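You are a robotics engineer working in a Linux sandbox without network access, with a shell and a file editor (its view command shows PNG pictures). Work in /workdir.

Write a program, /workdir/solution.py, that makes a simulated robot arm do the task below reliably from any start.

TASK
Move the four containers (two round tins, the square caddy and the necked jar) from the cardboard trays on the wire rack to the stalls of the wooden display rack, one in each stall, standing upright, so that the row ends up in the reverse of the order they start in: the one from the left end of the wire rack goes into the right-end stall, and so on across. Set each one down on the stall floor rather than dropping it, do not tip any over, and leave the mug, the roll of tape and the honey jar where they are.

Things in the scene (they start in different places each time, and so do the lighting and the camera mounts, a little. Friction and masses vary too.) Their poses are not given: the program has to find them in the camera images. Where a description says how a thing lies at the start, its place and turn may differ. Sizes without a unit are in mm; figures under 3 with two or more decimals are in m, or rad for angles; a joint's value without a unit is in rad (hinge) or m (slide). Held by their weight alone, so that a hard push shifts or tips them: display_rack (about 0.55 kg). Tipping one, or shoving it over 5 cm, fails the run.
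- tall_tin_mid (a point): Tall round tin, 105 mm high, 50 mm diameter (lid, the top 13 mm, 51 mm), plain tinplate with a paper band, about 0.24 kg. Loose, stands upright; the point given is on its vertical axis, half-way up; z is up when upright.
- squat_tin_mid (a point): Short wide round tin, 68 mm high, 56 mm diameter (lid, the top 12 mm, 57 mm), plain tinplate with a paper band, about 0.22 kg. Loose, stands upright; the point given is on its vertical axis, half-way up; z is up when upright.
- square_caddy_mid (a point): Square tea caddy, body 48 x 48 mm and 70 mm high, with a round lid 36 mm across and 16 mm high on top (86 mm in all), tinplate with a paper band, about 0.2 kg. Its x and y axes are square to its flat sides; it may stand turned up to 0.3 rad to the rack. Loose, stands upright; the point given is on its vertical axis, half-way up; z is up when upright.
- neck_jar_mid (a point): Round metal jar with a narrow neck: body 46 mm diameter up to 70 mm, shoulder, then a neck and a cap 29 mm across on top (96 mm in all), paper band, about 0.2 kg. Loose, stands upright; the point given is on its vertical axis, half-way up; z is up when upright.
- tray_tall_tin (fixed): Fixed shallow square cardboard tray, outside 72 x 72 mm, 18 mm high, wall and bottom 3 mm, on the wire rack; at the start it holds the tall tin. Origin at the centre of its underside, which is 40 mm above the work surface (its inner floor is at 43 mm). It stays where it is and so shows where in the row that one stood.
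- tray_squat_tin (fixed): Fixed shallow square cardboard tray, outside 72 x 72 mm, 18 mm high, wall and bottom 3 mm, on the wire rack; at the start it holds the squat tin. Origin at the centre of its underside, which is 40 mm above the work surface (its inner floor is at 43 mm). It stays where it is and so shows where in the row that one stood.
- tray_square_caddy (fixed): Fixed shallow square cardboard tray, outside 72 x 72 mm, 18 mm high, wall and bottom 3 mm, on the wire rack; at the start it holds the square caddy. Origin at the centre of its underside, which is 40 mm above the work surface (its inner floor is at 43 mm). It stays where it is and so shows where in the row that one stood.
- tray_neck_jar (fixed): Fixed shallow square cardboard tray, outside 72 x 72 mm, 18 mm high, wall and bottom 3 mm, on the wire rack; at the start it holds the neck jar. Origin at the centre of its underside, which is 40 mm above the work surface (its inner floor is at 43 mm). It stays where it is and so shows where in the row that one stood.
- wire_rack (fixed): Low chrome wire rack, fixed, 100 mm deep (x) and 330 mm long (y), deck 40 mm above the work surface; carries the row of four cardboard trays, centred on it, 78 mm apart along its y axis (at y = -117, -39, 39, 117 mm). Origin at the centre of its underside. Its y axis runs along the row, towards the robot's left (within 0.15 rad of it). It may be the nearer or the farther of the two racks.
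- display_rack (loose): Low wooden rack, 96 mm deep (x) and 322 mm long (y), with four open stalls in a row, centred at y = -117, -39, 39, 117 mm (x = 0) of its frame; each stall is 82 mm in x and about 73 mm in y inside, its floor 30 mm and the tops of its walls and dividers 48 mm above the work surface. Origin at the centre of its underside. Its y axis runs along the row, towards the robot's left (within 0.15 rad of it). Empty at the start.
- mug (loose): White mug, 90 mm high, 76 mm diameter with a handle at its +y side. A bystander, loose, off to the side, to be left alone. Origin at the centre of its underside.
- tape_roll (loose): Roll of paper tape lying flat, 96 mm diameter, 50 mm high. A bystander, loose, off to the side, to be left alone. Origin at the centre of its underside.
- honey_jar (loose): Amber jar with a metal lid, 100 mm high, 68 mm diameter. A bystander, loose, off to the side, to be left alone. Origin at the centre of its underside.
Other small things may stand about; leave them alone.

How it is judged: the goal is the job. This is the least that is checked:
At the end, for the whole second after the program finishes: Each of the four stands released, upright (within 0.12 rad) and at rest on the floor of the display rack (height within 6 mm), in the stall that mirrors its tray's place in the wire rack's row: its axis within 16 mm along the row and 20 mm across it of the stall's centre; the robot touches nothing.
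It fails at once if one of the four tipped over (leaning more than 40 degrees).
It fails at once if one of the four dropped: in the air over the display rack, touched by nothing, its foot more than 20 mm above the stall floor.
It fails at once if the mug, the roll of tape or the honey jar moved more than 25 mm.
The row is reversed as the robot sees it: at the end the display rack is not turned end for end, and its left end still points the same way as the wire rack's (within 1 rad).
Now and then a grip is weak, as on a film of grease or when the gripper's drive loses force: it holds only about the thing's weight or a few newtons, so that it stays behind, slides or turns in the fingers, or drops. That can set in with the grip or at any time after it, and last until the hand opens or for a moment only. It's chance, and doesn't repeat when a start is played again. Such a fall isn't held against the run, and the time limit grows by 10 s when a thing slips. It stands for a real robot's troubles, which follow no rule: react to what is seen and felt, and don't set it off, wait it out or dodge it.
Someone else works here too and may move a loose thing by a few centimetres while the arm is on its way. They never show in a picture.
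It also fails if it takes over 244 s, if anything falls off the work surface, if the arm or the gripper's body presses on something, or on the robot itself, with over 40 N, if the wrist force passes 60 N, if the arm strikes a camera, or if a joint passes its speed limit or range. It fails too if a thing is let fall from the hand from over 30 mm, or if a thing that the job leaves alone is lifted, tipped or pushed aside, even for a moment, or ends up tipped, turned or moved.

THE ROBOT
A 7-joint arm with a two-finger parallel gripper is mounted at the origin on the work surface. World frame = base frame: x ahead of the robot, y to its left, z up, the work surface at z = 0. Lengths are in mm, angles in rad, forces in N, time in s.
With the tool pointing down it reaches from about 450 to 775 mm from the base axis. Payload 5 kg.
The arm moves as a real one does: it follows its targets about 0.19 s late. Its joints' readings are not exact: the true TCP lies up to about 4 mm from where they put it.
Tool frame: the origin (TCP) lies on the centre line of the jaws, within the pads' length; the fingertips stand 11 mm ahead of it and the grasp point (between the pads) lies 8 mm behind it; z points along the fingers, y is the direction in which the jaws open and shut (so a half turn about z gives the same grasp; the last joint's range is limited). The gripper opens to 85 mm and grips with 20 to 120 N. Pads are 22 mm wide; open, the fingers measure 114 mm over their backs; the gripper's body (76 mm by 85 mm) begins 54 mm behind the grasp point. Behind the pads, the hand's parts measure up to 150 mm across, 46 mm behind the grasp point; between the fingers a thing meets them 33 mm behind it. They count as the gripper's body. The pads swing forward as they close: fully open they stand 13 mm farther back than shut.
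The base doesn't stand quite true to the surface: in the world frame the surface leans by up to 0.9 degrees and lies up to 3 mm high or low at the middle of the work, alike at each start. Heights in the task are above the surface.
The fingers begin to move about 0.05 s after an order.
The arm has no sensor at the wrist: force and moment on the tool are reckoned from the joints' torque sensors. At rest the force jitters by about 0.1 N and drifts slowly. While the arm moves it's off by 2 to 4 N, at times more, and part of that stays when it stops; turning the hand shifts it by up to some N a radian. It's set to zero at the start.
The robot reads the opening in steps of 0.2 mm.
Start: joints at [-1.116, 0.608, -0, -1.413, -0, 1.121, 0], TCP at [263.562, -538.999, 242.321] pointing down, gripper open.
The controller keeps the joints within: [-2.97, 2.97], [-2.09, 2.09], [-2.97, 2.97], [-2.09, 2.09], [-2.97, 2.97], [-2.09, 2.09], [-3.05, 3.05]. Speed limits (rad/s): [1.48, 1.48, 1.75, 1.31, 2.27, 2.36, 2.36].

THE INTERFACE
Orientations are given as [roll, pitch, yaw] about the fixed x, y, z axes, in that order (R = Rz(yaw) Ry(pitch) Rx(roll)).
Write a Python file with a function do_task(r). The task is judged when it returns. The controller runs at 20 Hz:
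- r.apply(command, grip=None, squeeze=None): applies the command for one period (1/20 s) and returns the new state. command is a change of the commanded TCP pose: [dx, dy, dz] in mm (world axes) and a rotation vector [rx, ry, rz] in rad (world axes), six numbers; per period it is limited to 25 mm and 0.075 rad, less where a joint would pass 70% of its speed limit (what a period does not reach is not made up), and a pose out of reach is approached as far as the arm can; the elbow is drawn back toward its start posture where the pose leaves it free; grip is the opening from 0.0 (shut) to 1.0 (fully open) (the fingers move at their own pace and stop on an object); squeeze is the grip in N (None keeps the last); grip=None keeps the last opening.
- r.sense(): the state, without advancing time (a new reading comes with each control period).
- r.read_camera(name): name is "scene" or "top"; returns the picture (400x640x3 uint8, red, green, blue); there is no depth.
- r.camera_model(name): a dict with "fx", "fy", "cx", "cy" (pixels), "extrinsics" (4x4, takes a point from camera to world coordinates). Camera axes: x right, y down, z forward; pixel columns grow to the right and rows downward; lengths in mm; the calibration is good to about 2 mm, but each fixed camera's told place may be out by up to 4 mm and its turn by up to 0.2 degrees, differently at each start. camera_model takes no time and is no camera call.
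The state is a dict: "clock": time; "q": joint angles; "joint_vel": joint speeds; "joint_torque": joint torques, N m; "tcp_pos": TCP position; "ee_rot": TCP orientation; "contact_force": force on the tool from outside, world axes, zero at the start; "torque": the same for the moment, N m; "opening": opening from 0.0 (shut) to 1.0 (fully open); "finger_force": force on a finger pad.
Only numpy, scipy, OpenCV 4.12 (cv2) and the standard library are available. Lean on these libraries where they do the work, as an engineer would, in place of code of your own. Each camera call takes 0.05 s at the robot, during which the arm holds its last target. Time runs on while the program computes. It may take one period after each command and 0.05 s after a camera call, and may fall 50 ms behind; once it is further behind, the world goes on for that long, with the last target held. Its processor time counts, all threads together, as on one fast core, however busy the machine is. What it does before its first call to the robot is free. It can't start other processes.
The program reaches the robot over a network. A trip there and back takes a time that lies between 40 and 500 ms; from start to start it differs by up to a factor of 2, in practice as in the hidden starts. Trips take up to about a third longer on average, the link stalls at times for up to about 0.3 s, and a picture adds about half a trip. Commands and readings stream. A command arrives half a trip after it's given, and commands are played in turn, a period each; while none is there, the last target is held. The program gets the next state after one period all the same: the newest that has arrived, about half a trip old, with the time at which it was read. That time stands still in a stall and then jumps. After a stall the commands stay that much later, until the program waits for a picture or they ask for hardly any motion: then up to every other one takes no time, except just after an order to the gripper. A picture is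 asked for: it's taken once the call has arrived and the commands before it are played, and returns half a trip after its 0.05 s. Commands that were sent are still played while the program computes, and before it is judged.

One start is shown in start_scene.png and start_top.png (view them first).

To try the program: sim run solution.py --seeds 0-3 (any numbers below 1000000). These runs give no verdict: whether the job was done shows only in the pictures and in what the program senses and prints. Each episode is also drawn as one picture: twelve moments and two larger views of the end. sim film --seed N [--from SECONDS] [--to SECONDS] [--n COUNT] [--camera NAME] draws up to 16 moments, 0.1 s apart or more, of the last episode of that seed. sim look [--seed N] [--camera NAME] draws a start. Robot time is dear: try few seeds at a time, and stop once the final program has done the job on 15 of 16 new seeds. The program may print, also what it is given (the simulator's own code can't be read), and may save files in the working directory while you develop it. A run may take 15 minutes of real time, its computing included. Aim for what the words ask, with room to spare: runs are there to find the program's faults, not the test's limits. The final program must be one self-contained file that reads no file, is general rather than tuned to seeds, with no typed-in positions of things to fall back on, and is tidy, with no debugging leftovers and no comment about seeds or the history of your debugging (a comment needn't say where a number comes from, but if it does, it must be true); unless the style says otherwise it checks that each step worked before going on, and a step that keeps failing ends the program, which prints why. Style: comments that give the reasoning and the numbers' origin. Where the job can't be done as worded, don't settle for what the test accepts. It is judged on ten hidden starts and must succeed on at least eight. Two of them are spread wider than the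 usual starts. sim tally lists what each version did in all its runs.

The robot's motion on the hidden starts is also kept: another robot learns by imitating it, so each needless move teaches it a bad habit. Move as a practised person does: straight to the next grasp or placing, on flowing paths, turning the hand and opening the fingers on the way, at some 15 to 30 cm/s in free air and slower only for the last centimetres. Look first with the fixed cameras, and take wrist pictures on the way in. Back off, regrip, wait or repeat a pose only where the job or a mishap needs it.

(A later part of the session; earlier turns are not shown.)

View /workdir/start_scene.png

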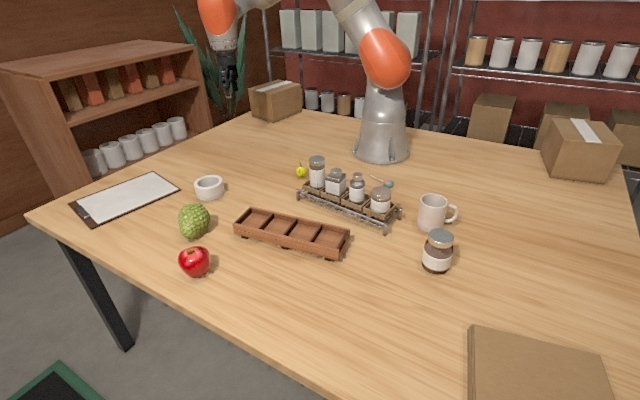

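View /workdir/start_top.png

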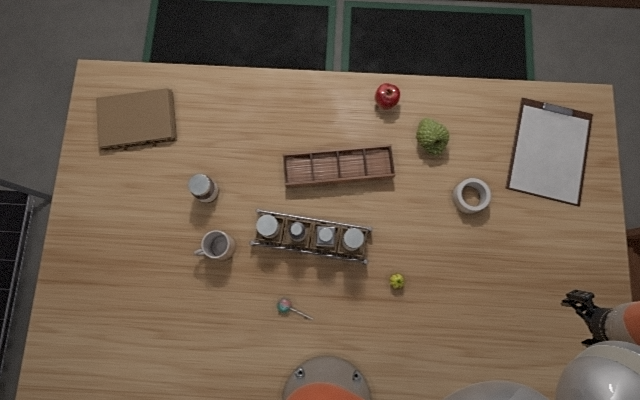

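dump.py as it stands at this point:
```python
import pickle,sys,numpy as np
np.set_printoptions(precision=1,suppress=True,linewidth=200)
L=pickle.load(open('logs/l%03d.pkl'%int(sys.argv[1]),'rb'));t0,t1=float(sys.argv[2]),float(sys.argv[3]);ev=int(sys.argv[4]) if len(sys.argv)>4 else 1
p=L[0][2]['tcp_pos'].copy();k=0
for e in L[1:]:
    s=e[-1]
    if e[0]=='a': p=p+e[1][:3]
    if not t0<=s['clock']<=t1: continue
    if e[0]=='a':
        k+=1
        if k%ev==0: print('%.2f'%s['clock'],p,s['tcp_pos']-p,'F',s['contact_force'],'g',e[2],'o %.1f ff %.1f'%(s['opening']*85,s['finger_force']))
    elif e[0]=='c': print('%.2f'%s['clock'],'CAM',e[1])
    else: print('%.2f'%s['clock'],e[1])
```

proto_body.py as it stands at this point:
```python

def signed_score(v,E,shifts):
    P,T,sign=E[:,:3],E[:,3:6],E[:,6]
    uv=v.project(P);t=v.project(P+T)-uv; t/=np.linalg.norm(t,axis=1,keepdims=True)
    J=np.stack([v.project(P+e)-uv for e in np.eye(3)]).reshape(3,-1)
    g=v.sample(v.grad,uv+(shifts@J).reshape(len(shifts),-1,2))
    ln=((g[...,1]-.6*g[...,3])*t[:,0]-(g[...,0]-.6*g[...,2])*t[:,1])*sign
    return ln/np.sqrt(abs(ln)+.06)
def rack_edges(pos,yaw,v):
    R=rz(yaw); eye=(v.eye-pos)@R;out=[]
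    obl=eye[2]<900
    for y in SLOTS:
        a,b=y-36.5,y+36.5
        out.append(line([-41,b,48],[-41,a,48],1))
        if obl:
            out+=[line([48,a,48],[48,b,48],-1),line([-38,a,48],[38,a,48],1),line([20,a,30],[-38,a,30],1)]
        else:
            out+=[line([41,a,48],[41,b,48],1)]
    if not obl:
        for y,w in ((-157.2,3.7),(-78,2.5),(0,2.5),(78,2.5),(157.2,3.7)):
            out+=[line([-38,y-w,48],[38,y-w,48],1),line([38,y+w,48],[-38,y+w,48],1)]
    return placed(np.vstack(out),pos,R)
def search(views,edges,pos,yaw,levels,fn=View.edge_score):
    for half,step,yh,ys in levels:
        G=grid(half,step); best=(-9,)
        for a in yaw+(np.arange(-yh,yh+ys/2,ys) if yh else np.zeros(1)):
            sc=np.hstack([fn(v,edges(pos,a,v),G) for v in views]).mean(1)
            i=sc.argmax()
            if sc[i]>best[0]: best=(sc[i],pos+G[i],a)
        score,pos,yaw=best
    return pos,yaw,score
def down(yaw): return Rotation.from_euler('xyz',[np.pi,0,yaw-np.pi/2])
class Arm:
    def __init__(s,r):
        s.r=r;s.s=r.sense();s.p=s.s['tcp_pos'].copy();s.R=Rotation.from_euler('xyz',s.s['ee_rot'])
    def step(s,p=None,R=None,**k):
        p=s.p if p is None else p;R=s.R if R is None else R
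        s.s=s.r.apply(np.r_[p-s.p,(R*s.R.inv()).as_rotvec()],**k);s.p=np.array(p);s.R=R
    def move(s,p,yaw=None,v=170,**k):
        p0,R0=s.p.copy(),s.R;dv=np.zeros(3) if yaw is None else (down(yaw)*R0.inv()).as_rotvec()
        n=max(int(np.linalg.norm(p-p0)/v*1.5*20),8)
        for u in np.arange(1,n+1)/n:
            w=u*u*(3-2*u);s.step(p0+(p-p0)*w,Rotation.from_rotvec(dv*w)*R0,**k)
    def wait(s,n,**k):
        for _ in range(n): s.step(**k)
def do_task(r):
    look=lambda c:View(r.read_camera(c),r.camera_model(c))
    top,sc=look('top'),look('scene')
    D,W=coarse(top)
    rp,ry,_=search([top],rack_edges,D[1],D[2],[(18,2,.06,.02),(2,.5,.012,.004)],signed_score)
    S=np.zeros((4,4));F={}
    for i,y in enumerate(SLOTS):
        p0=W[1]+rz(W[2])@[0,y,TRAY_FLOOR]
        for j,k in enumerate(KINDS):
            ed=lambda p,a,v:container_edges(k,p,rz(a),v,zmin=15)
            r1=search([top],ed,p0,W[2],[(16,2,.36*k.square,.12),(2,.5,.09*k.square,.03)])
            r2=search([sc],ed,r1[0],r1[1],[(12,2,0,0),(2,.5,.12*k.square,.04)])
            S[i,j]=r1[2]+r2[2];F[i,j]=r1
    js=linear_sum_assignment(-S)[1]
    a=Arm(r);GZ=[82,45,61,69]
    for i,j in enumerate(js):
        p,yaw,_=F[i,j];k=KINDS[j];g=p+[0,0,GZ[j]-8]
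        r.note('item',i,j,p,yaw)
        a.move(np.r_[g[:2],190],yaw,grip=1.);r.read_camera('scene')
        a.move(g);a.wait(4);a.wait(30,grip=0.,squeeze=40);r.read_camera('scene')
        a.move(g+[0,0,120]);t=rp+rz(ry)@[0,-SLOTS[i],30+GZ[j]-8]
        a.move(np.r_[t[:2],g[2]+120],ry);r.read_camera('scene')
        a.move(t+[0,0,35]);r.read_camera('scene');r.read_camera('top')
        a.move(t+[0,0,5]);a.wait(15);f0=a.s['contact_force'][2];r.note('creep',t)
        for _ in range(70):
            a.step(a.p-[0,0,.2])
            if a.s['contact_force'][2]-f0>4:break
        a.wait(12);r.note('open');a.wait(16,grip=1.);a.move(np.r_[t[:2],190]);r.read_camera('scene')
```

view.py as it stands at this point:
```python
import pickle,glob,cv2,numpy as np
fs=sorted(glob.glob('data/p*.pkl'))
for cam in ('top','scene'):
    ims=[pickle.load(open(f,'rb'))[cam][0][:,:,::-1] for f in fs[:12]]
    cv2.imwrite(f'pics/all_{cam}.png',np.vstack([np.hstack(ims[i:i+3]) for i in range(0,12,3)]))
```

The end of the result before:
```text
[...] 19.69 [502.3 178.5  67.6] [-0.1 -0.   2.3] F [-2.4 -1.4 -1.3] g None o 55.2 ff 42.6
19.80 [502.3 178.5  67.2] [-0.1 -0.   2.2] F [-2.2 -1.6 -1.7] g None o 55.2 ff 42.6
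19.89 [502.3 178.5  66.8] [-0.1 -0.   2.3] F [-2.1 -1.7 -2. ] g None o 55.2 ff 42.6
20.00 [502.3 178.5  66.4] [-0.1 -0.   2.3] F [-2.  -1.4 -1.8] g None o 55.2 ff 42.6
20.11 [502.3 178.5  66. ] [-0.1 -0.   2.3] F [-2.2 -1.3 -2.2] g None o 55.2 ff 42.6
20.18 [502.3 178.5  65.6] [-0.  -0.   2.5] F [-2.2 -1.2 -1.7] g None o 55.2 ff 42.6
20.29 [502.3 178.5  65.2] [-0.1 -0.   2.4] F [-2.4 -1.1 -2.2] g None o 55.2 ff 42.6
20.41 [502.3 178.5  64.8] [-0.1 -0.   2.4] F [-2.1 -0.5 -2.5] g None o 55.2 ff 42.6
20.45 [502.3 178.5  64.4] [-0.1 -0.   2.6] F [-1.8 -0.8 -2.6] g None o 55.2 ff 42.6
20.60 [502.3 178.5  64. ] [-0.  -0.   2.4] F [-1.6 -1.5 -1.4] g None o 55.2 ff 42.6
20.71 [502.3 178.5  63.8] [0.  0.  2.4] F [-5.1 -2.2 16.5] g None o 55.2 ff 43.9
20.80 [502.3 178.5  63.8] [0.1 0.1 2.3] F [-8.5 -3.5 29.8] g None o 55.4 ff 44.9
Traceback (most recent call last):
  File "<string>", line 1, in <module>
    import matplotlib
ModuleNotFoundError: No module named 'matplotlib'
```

```bash
cd /workdir; cat > td.py <<'E'
import pickle,sys,numpy as np
np.set_printoptions(precision=1,suppress=True,linewidth=200)
for n in sys.argv[1:]:
  L=pickle.load(open('logs/l%03d.pkl'%int(n),'rb'));on=False;print('LOG',n);rows=[];lastg=None
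  for e in L[1:]:
    s=e[-1]
    if e[0]=='c' and s['finger_force']>5: print(' cam',s['tcp_pos'],s['contact_force'],s['opening']*85,round(s['finger_force'],1))
    if e[0]=='n':
        print(e[1])
        if e[1][0]=='creep':on=True;rows=[]
        if e[1][0]=='open':on=False;print(' '.join(rows[-18:]))
    if on and e[0]=='a': rows.append('%.1f:%.0f'%(s['tcp_pos'][2],s['contact_force'][2]))
  if on: print(' '.join(rows[-14:]))
  print([e[-1]['q'].round(2).tolist() for e in L[-1:]])
E
python3 td.py 0 1 2
```

```bash
cd /workdir; cat > shots.py <<'E'
import pickle,sys,numpy as np,cv2
L=pickle.load(open('logs/l%03d.pkl'%int(sys.argv[1]),'rb'));m=L[0][1]['scene']
a,b=int(sys.argv[2]),int(sys.argv[3])
def proj(m,P):
    T=np.linalg.inv(m['extrinsics']);c=T[:3,:3]@P+T[:3,3];return int(m['fx']*c[0]/c[2]+m['cx']),int(m['fy']*c[1]/c[2]+m['cy'])
u,v=proj(m,np.array([580,30,90.]));ims=[]
for e in [e for e in L if e[0]=='c' and e[1]=='scene'][a:b]:
    im=cv2.resize(e[2][v-85:v+85,u-110:u+110,::-1],None,fx=3,fy=3,interpolation=cv2.INTER_CUBIC)
    cv2.putText(im,'%.1f'%e[-1]['clock'],(5,20),0,.7,(0,255,255),2);ims.append(im)
while len(ims)%3: ims.append(ims[0]*0)
cv2.imwrite('pics/shots.png',np.vstack([np.hstack(ims[i:i+3]) for i in range(0,len(ims),3)]))
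E
python3 shots.py 1 1 13
```

View /workdir/pics/shots.png

```text
LOG 0
('item', 0, np.int64(1), array([ 698.8, -118.2,   43. ]), np.float64(0.1499999999999998))
 cam [ 698.9 -118.2   80.4] [-4.2 -0.3  9.7] 55.39929742388758 40.6
 cam [502.6 177.9 199.9] [-1.8 -0.5 -2.9] 55.158430913348944 42.6
 cam [502.2 178.4 105.1] [-1.4 -0.8 -2.7] 55.158430913348944 42.6
 cam [502.3 178.4 101.9] [-2.4  0.  -1. ] 55.158430913348944 42.6
('creep', array([502.3, 178.5,  67. ]))
68.1:-2 68.0:-2 67.9:-2 67.6:-2 67.3:-3 67.1:-2 67.1:-3 67.0:-3 66.5:-2 66.4:-1 66.2:9 66.2:17 66.1:24 66.1:30
[[0.34, 0.75, 0.0, -1.73, -0.0, 0.67, 1.94]]
LOG 1
('item', 0, np.int64(2), array([ 471.4, -240.1,   43. ]), np.float64(-0.04000000000000009))
 cam [ 471.5 -240.2   96.3] [-3.1 -1.4 13.2] 47.209836065573775 41.4
 cam [672.9 167.6 215.9] [ 0.2 -1.2 -2.6] 47.209836065573775 41.4
 cam [673.1 167.9 119.5] [-1.5  0.  -2.8] 47.209836065573775 41.4
 cam [673.1 167.9 117.9] [-0.9 -0.6 -0.9] 47.209836065573775 41.4
('creep', array([673.2, 168. ,  83. ]))
('open',)
80.8:-3 80.6:-3 80.5:-3 80.2:-3 80.0:-3 79.9:6 79.9:9 79.8:13 79.8:18 79.7:22 79.7:24 79.7:28 79.6:33 79.6:36 79.6:40 79.5:45 79.5:46 79.5:48
('item', 1, np.int64(0), array([ 479.7, -161.9,   43. ]), np.float64(-0.10000000000000009))
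 cam [ 479.8 -162.   117.3] [-3.7 -1.2 12.4] 49.61850117096019 39.4
 cam [662.7  90.2 236.9] [-1.5 -1.8 -2.8] 49.37763466042154 41.7
 cam [663.   90.6 140.6] [-1.1 -1.3 -1.5] 49.37763466042154 41.7
 cam [663.   90.6 138.9] [ 0.2 -1.1 -1.9] 49.37763466042154 41.7
('creep', array([663.1,  90.6, 104. ]))
('open',)
102.9:-3 102.7:-3 102.5:-3 102.5:-3 102.2:-3 102.0:4 102.0:7 101.9:10 101.9:15 101.8:18 101.8:22 101.7:26 101.7:29 101.6:35 101.6:38 101.5:43 101.5:46 101.4:48
('item', 2, np.int64(3), array([492. , -85.3,  43. ]), np.float64(-0.10000000000000009))
 cam [492.  -85.4 104.3] [-3.2 -1.5 15.2] 44.31943793911007 38.9
 cam [652.1  12.8 223.9] [-0.9 -1.2 -3.3] 44.07857142857143 41.1
 cam [652.9  13.3 127.2] [-2.3 -1.6 -2.5] 44.07857142857143 41.1
 cam [652.9  13.2 125.9] [-1.8 -1.4 -1.7] 44.07857142857143 41.1
('creep', array([653. ,  13.3,  91. ]))
90.8:-2 90.6:-2 90.4:-2 90.2:-1 90.2:-1 90.1:5 90.0:15 90.0:16 90.0:20 89.9:27 89.9:31 89.8:35 89.8:36 89.8:40
[[0.02, 0.91, 0.0, -1.3, -0.0, 0.93, 1.72]]
LOG 2
('item', 0, np.int64(0), array([504.4, -53.7,  43. ]), np.float64(-0.15000000000000008))
 cam [504.4 -53.7 117.2] [ 0.6 -1.2 12.7] 49.61850117096019 39.3
 cam [699.9 260.7 236.8] [ 2.2 -2.  -2.8] 49.37763466042154 41.7
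 cam [700.1 261.1 140.9] [ 1.3  0.  -2.5] 49.37763466042154 41.7
 cam [700.1 261.  138.9] [ 1.6  0.  -2.2] 49.37763466042154 41.7
('creep', array([700.2, 261.1, 104. ]))
('open',)
102.5:-2 102.3:-2 102.1:-2 102.0:-2 101.8:-2 101.4:2 101.4:2 101.4:5 101.3:10 101.3:13 101.2:14 101.2:17 101.1:22 101.1:25 101.0:27 101.0:29 101.0:30 101.0:30
('item', 1, np.int64(2), array([511.1,  22.4,  43. ]), np.float64(0.08999999999999991))
 cam [511.1  22.3  96.3] [-3.8 -1.3 18.6] 47.209836065573775 40.5
 cam [704.3 182.5 215.8] [ 3.   0.1 -1.9] 46.96896955503513 41.4
 cam [705.2 183.2 119.5] [ 2.7 -0.8 -3. ] 46.96896955503513 41.4
 cam [705.3 183.2 117.9] [ 2.7 -0.7 -3. ] 46.96896955503513 41.4
('creep', array([705.3, 183.2,  83. ]))
('open',)
82.3:-2 82.2:-2 82.1:-2 81.7:-2 81.5:1 81.5:5 81.5:8 81.4:13 81.4:16 81.4:20 81.3:24 81.3:25 81.3:28 81.2:34 81.2:37 81.2:39 81.2:40 81.2:41
('item', 2, np.int64(1), array([525.3,  99.5,  43. ]), np.float64(-0.15000000000000008))
 cam [524.2  99.7  80.2] [-15.6   0.3  24.6] 55.39929742388758 37.3
 cam [709.3 105.4 199.9] [ 2.4 -0.6 -2.1] 55.39929742388758 42.6
 cam [710.4 105.4 103.5] [ 1.8 -1.6 -3.5] 55.39929742388758 42.6
 cam [710.4 105.4 101.9] [ 2.3 -1.6 -3.8] 55.39929742388758 42.6
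('creep', array([710.5, 105.4,  67. ]))
('open',)
67.7:-2 67.4:-2 67.2:-2 67.0:-2 66.8:-2 66.6:2 66.6:5 66.5:8 66.4:11 66.4:13 66.3:17 66.3:22 66.2:23 66.2:26 66.1:30 66.1:31 66.1:33 66.0:34
('item', 3, np.int64(3), array([537.4, 175.1,  43. ]), np.float64(-0.15000000000000008))
 cam [537.5 175.1 104.3] [-0.4 -3.3 13.5] 44.07857142857143 39.1
 cam [715.   28.  223.8] [ 2.9 -0.2 -1.8] 44.07857142857143 41.1
 cam [715.5  27.6 127.8] [ 2.  -0.6 -2.9] 44.07857142857143 41.1
 cam [715.6  27.6 125.9] [ 2.6 -0.4 -4.1] 44.07857142857143 41.1
('creep', array([715.6,  27.6,  91. ]))
('open',)
92.9:-3 92.7:-3 92.4:-3 92.2:-3 92.0:-1 91.9:3 91.9:6 91.8:10 91.7:13 91.7:13 91.7:17 91.6:23 91.6:27 91.5:29 91.5:32 91.5:33 91.5:34 91.5:35
[[0.04, 0.94, 0.0, -0.97, -0.0, 1.23, 1.54]]
```

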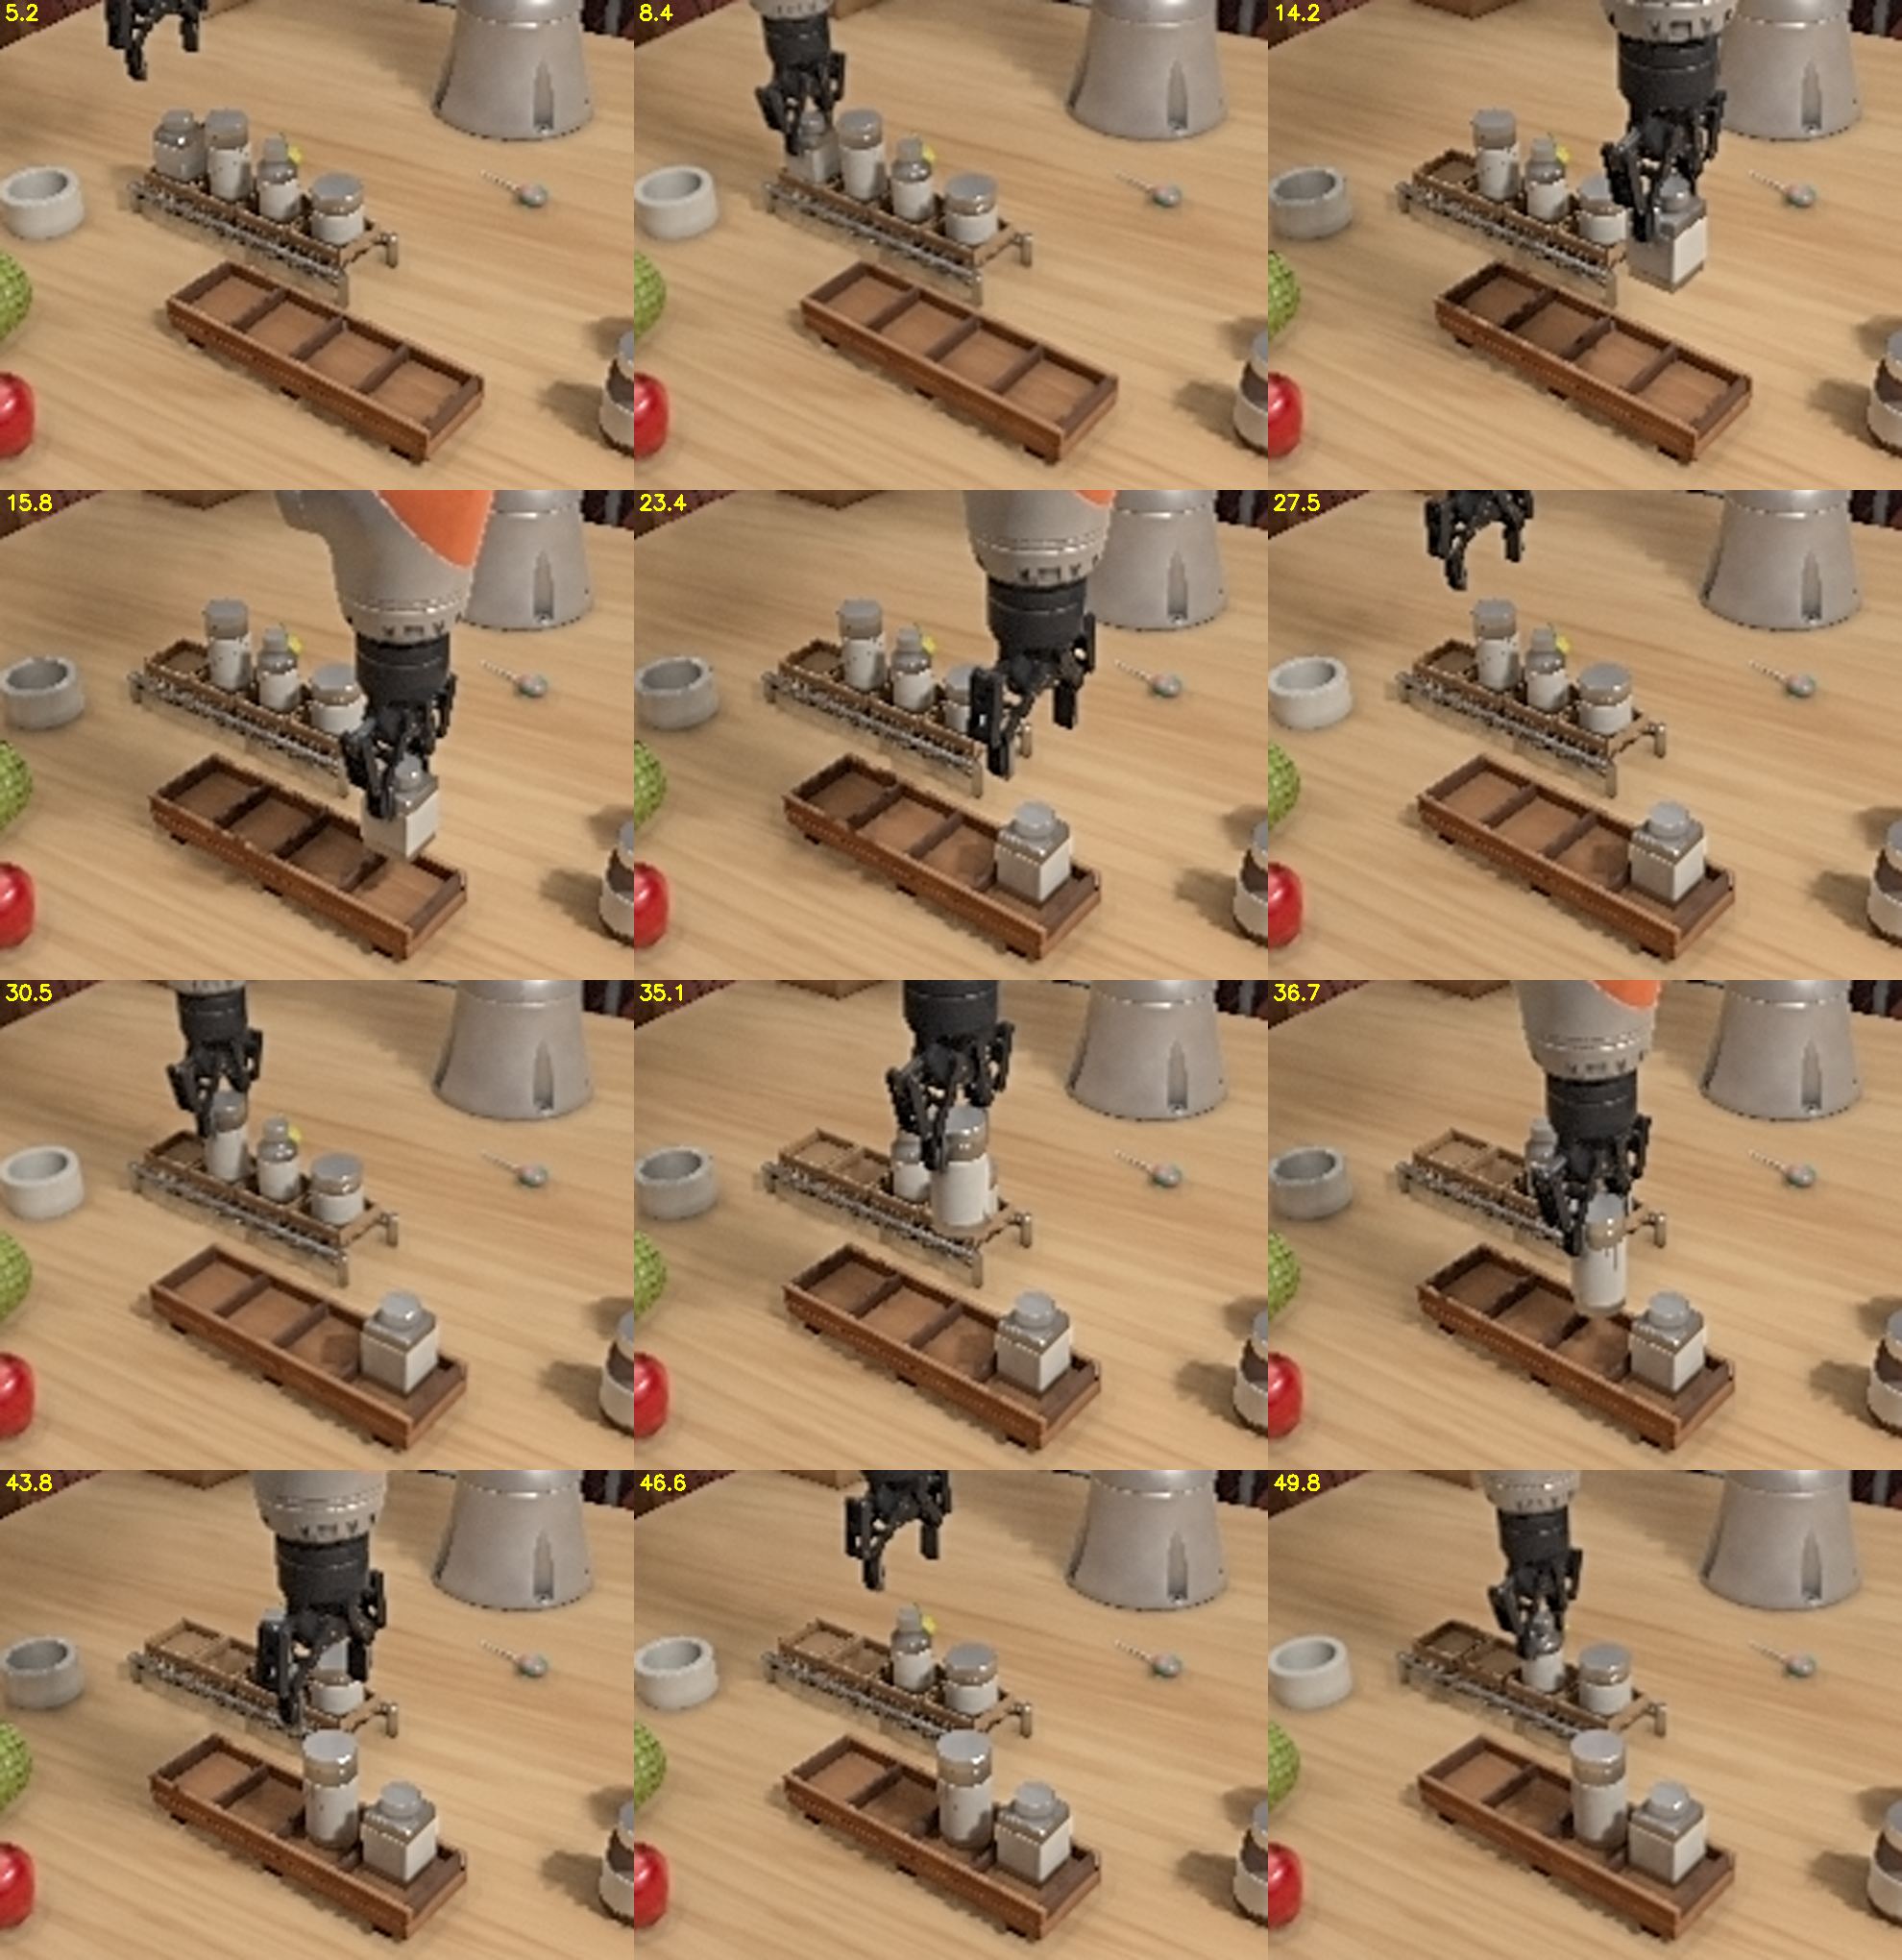

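```bash
cd /workdir; python3 - <<'E'
s=open('proto_body.py').read()
i=s.index("        a.move(np.r_[g[:2],190],yaw,grip=1.)")
s=s[:i]+'''        if i>1: break
        a.move(np.r_[g[:2],190],yaw,grip=1.,v=220)
        a.move(g+[0,0,3]);a.wait(4);a.wait(22,grip=0.,squeeze=20)
        o=[]
        for n in range(60):
            a.step(a.p-[0,0,.1])
            if n%4==0:o.append('%.0f'%a.s['contact_force'][2])
            if a.s['contact_force'][2]>40:break
        print(k.name,' '.join(o),a.s['opening']*85,a.s['finger_force'])
        a.wait(14,grip=1.);a.wait(20,grip=0.);w=a.s['opening']
        for d in (-1.5,-.8,-.4,0,.4,.8):
            a.wait(14,grip=w+d/85);print('  d',d,round((a.s['opening']-w)*85,1),a.s['finger_force'],a.s['contact_force'].round(1))
        a.wait(10,grip=1.);a.move(np.r_[g[:2],190])
'''
open('exp_body.py','w').write(s)
E
cat vis.py exp_body.py rec.py > exp.py; sim run exp.py --seeds 3-5
```

```text
seed 3: ran (28.57 s, 0.23 s of it while the program computed)
  peaks (forces smoothed over 0.04 s; joint_speed as a share of its limit): {'wrist_N': 55.17, 'joint_speed': 0.26}; upsets: ['display_rack was moved 25 mm at 6.1 s']
  printed:
    tall tin 5 5 5 10 17 23 29 36 50.10023419203746 23.700249195098877
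      d -1.5 0.0 20.477335955947638 [-1.1 -0.9  0.3]
      d -0.8 0.0 20.478860302828252 [-1.2 -0.9  0.1]
      d -0.4 0.0 20.47889170702547 [-1.1 -0.7  0.1]
      d 0 0.0 16.923387230490334 [-1.  -0.7 -0.3]
      d 0.4 0.5 7.1615928411483765 [-1.2 -0.6 -1.2]
      d 0.8 0.7 0.5803080182522535 [-2.  -0.2 -2. ]
    neck jar 6 5 7 12 18 26 32 40 44.80117096018735 22.97295431373641
      d -1.5 0.0 22.296638373518363 [-0.2 -0.9  2.2]
      d -0.8 0.0 22.29749584046658 [-0.2 -0.8  2.3]
      d -0.4 0.0 22.29792725876905 [ 0.  -0.7  2.3]
      d 0 0.0 21.17414512904361 [-0.1 -0.7  2.2]
      d 0.4 0.5 9.109093565493822 [ 0.1 -0.6  0.7]
      d 0.8 0.7 0.2141254086382105 [-0.2 -0.3 -0.5]
    log 5
seed 4: stopped at 18.81 s: the force at the wrist passed 60 N (18.81 s, 0.23 s of it while the program computed)
  peaks (forces smoothed over 0.04 s; joint_speed as a share of its limit): {'wrist_N': 60.6, 'joint_speed': 0.3}
  printed:
    neck jar 16 16 16 19 29 39 44.80117096018735 22.060718712746166
      d -1.5 0.0 19.97442572086584 [0.  3.9 6.5]
      d -0.8 0.0 19.97422886925051 [-0.   3.8  6.5]
      d -0.4 0.0 19.974019912770018 [-0.1  4.   6.7]
      d 0 0.0 17.69785136100836 [0.2 3.9 5.9]
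      d 0.4 0.5 8.473930147229112 [0.8 3.6 3.6]
      d 0.8 0.7 1.6130308898129897 [1.3 3.5 1.6]
    square caddy 9 10 10 11 25 40 47.45070257611241 25.33981204032898
    log 3
seed 5: ran (28.62 s, 0.23 s of it while the program computed)
  peaks (forces smoothed over 0.04 s; joint_speed as a share of its limit): {'wrist_N': 53.94, 'joint_speed': 0.28}
  printed:
    square caddy 9 9 9 10 20 32 40 47.45070257611241 23.89214336872101
      d -1.5 0.0 21.46063059568405 [ 3.  -0.7  4.8]
      d -0.8 0.0 21.45912230014801 [ 3.1 -0.7  4.7]
      d -0.4 0.0 21.458860337734222 [ 3.  -0.7  4.7]
      d 0 0.0 16.567156612873077 [ 3.  -0.8  3.8]
      d 0.4 0.5 0.29763349215500057 [ 3.2 -0.8  0.5]
      d 0.8 0.7 0.0 [ 2.6 -0.8  0.5]
    neck jar 9 10 10 11 18 28 37 44.80117096018735 22.43187905405648
      d -1.5 0.0 19.819242103840224 [ 1.8 -1.8  6.2]
      d -0.8 -0.2 21.042191915621515 [ 2.1 -0.9  2.1]
      d -0.4 -0.2 21.041962378076278 [ 2.1 -0.9  2.2]
      d 0 0.0 13.697921424172819 [ 2.2 -1.3  0.8]
      d 0.4 0.5 3.4229449603299145 [ 2.1 -1.3 -1. ]
      d 0.8 0.7 0.0 [ 2.  -1.4  0.2]
    log 4
seed 3 drawn, picture: /workdir/pics/film_20_3.png
seed 4 drawn, picture: /workdir/pics/film_20_4.png
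seed 5 drawn, picture: /workdir/pics/film_20_5.png
3 run
```

```bash
cd /workdir; python3 - <<'E'
s=open('proto_body.py').read()
i=s.index("        a.move(np.r_[g[:2],190],yaw,grip=1.)")
s=s[:i]+'''        if j>1: continue
        a.move(np.r_[g[:2],190],yaw,grip=0.,v=220)
        z=43+k.height+11
        a.move(np.r_[g[:2],z+6]);a.wait(14);f0=a.s['contact_force'][2]
        for n in range(160):
            a.step(a.p-[0,0,.1])
            if a.s['contact_force'][2]>f0+4:break
        print(k.name,p[:2].round(),'dz',round(a.s['tcp_pos'][2]-z,2))
        a.move(np.r_[g[:2],190])
'''
open('exp_body.py','w').write(s)
E
cat vis.py exp_body.py rec.py > exp.py; sim run exp.py --seeds 6-8; python3 dump.py 5 4 7.5 4
cat > band.py <<'E'
import pickle,glob
exec(open('vis.py').read()+open('proto_body.py').read())
prof={j:[] for j in range(4)};zs=np.arange(-5,110,1.)
for f in sorted(glob.glob('data/p*.pkl')):
    d=pickle.load(open(f,'rb'));top,sc=[View(d[c][0],d[c+'_m']) for c in ('top','scene')]
    D,W=coarse(top);S=np.zeros((4,4));F={}
    for i,y in enumerate(SLOTS):
        p0=W[1]+rz(W[2])@[0,y,TRAY_FLOOR]
        for j,k in enumerate(KINDS):
            ed=lambda p,a,v:container_edges(k,p,rz(a),v,zmin=15)
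            r1=search([top],ed,p0,W[2],[(16,2,.36*k.square,.12),(2,.5,.09*k.square,.03)])
            r2=search([sc],lambda p,a,v:ed(p,a,v)[:int(np.pi*k.lid/3)],r1[0],r1[1],[(12,2,0,0),(2,.5,0,0)])
            r3=search([sc],ed,r1[0],r1[1],[(12,2,0,0),(2,.5,0,0)])
            S[i,j]=r1[2]+r3[2];F[i,j]=r2,r3
    for i,j in enumerate(linear_sum_assignment(-S)[1]):
        (p,a,_),r3=F[i,j];k=KINDS[j]
        if np.linalg.norm(p-r3[0])>4: continue
        az=a if k.square else np.arctan2(*(sc.eye-p)[1::-1])
        P=p+np.c_[np.full(len(zs),np.cos(az)*k.width/2),np.full(len(zs),np.sin(az)*k.width/2),zs]
        prof[j].append(sc.sample(sc.lum,sc.project(P)[None],cv2.INTER_CUBIC)[0])
for j in prof:
    g=np.gradient(np.mean(prof[j],0));print(KINDS[j].name,len(prof[j]),[(zs[i],round(float(g[i]),3)) for i in range(1,len(g)-1) if abs(g[i])>.015 and abs(g[i])>=max(abs(g[i-1]),abs(g[i+1]))])
E
python3 band.py
```

```text
seed 6: ran (19.33 s, 0.23 s of it while the program computed)
  peaks (forces smoothed over 0.04 s; joint_speed as a share of its limit): {'wrist_N': 37.38, 'joint_speed': 0.27}
  printed:
    tall tin [ 542. -108.] dz -0.96
    squat tin [547. -34.] dz -1.33
    log 7
seed 7: ran (22.05 s, 0.24 s of it while the program computed)
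  peaks (forces smoothed over 0.04 s; joint_speed as a share of its limit): {'wrist_N': 32.93, 'joint_speed': 0.29}
  printed:
    squat tin [547.  56.] dz -1.97
    tall tin [559. 216.] dz -3.28
    log 8
seed 8: ran (17.12 s, 0.23 s of it while the program computed)
  peaks (forces smoothed over 0.04 s; joint_speed as a share of its limit): {'wrist_N': 28.99, 'joint_speed': 0.27}
  printed:
    tall tin [ 463. -143.] dz -0.44
    squat tin [458. -67.] dz -0.79
    log 6
seed 6 drawn, picture: /workdir/pics/film_23_6.png
seed 7 drawn, picture: /workdir/pics/film_23_7.png
seed 8 drawn, picture: /workdir/pics/film_23_8.png
3 run
4.17 [ 628.5 -189.6  199.6] [-75.1 -72.7   8.9] F [ 0.4 -0.3 -1.2] g 1.0 o 85.0 ff 0.0
4.37 [ 652.4 -166.7  196.8] [-69.1 -67.    8.2] F [-0.6 -1.4 -0.6] g 1.0 o 85.0 ff 0.0
4.56 [ 673.  -147.   194.4] [-62.8 -60.8   7.5] F [-0.2 -0.6 -2. ] g 1.0 o 85.0 ff 0.0
4.77 [ 689.7 -131.   192.5] [-52.7 -51.1   6.3] F [-1.1 -0.5 -0.7] g 1.0 o 85.0 ff 0.0
4.95 [ 701.9 -119.3  191. ] [-44.  -42.6   5.3] F [-0.8 -1.3 -1.9] g 1.0 o 85.0 ff 0.0
5.13 [ 709.1 -112.5  190.2] [-33.1 -32.1   3.9] F [ 0.1 -0.9 -2.2] g 1.0 o 85.0 ff 0.0
5.35 [ 710.7 -110.9  188.6] [-17.9 -17.4   3.5] F [-0.  -1.4 -2.1] g None o 85.0 ff 0.0
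5.55 [ 710.7 -110.9  163.7] [-7.1 -6.9 27.2] F [ 0.6 -0.8 -1.2] g None o 85.0 ff 0.0
5.73 [ 710.7 -110.9  131. ] [-1.9 -1.8 59.2] F [ 1.1 -1.3 -0.1] g None o 85.0 ff 0.0
5.93 [ 710.7 -110.9  120. ] [-0.1 -0.3 62.3] F [ 0.2 -1.3  0.4] g None o 85.0 ff 0.0
6.17 [ 710.7 -110.9  120. ] [ 0.2 -0.1 30.9] F [ 0.5 -1.3  0.1] g 0.0 o 85.0 ff 0.0
6.37 [ 710.7 -110.9  120. ] [-0.1 -0.   7.2] F [-0.4 -0.5 -2.3] g 0.0 o 85.0 ff 0.0
6.56 [ 710.7 -110.9  120. ] [-0.   0.   1.2] F [-0.3 -0.5 -0.1] g 0.0 o 80.4 ff 0.0
6.74 [ 710.7 -110.9  120. ] [-0.   0.   0.2] F [-0.  -0.2  0.5] g 0.0 o 55.2 ff 0.0
6.96 [ 710.7 -110.9  120. ] [ 0.  -0.   0.2] F [-1.8 -0.3  4.3] g 0.0 o 50.1 ff 20.2
7.16 [ 710.7 -110.9  120. ] [ 0.  -0.1  0.2] F [-1.9 -0.6  4.6] g 0.0 o 50.1 ff 20.3
7.32 [ 710.7 -110.9  119.7] [ 0.  -0.   0.5] F [-1.9 -0.6  4.5] g None o 50.1 ff 20.3
tall tin 12 [(np.float64(-2.0), 0.081), (np.float64(5.0), -0.134), (np.float64(15.0), 0.084), (np.float64(27.0), 0.017), (np.float64(73.0), 0.017), (np.float64(80.0), -0.065), (np.float64(93.0), 0.028), (np.float64(103.0), 0.033), (np.float64(106.0), 0.03)]
squat tin 14 [(np.float64(1.0), 0.06), (np.float64(7.0), -0.12), (np.float64(14.0), 0.098), (np.float64(45.0), 0.033), (np.float64(50.0), -0.11), (np.float64(55.0), 0.046), (np.float64(67.0), 0.055), (np.float64(73.0), -0.032)]
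square caddy 12 [(np.float64(1.0), 0.049), (np.float64(8.0), -0.121), (np.float64(15.0), 0.092), (np.float64(54.0), 0.016), (np.float64(60.0), -0.04), (np.float64(69.0), 0.032), (np.float64(74.0), -0.033), (np.float64(79.0), 0.017), (np.float64(90.0), 0.043)]
neck jar 13 [(np.float64(-2.0), 0.042), (np.float64(7.0), -0.105), (np.float64(15.0), 0.081), (np.float64(26.0), 0.016), (np.float64(57.0), 0.036), (np.float64(62.0), -0.111), (np.float64(71.0), 0.075), (np.float64(84.0), -0.072), (np.float64(89.0), 0.04), (np.float64(102.0), 0.043), (np.float64(107.0), -0.025)]
```

```bash
cd /workdir; cat > hz.py <<'E'
import pickle,glob
exec(open('vis.py').read()+open('proto_body.py').read())
GZ=[82,45,61,69];rows=[]
for n in (2,1):
    L=pickle.load(open('logs/l%03d.pkl'%n,'rb'));m=L[0][1]['scene'];ims=[];c=0
    for e in L:
        if e[0]=='n' and e[1][0]=='item': j=e[1][2];c=0
        if e[0]=='c' and e[1]=='scene' and e[-1]['finger_force']>5:
            c+=1
            if c==2: continue
            v=View(e[2],m);s=e[-1];foot=s['tcp_pos']-[0,0,GZ[j]-8]
            d=v.eye-foot;d[2]=0;d/=np.linalg.norm(d);u=np.array([-d[1],d[0],0])
            Z,U=np.meshgrid(np.arange(150,-30,-.4),np.arange(-50,50,.4),indexing='ij')
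            P=foot+d*KINDS[j].width/2+U[...,None]*u+Z[...,None]*[0,0,1]
            im=v.sample(v.img,v.project(P),cv2.INTER_CUBIC)[...,::-1].copy()
            for z in range(0,110,10): cv2.line(im,(0,int((150-z)/.4)),(10+10*(z%50==0),int((150-z)/.4)),(0,255,0))
            ims.append(im)
    while len(ims)<8: ims.append(ims[0]*0)
    rows.append(np.hstack(ims))
cv2.imwrite('pics/hz.png',np.vstack(rows))
E
python3 hz.py
```

View /workdir/pics/hz.png

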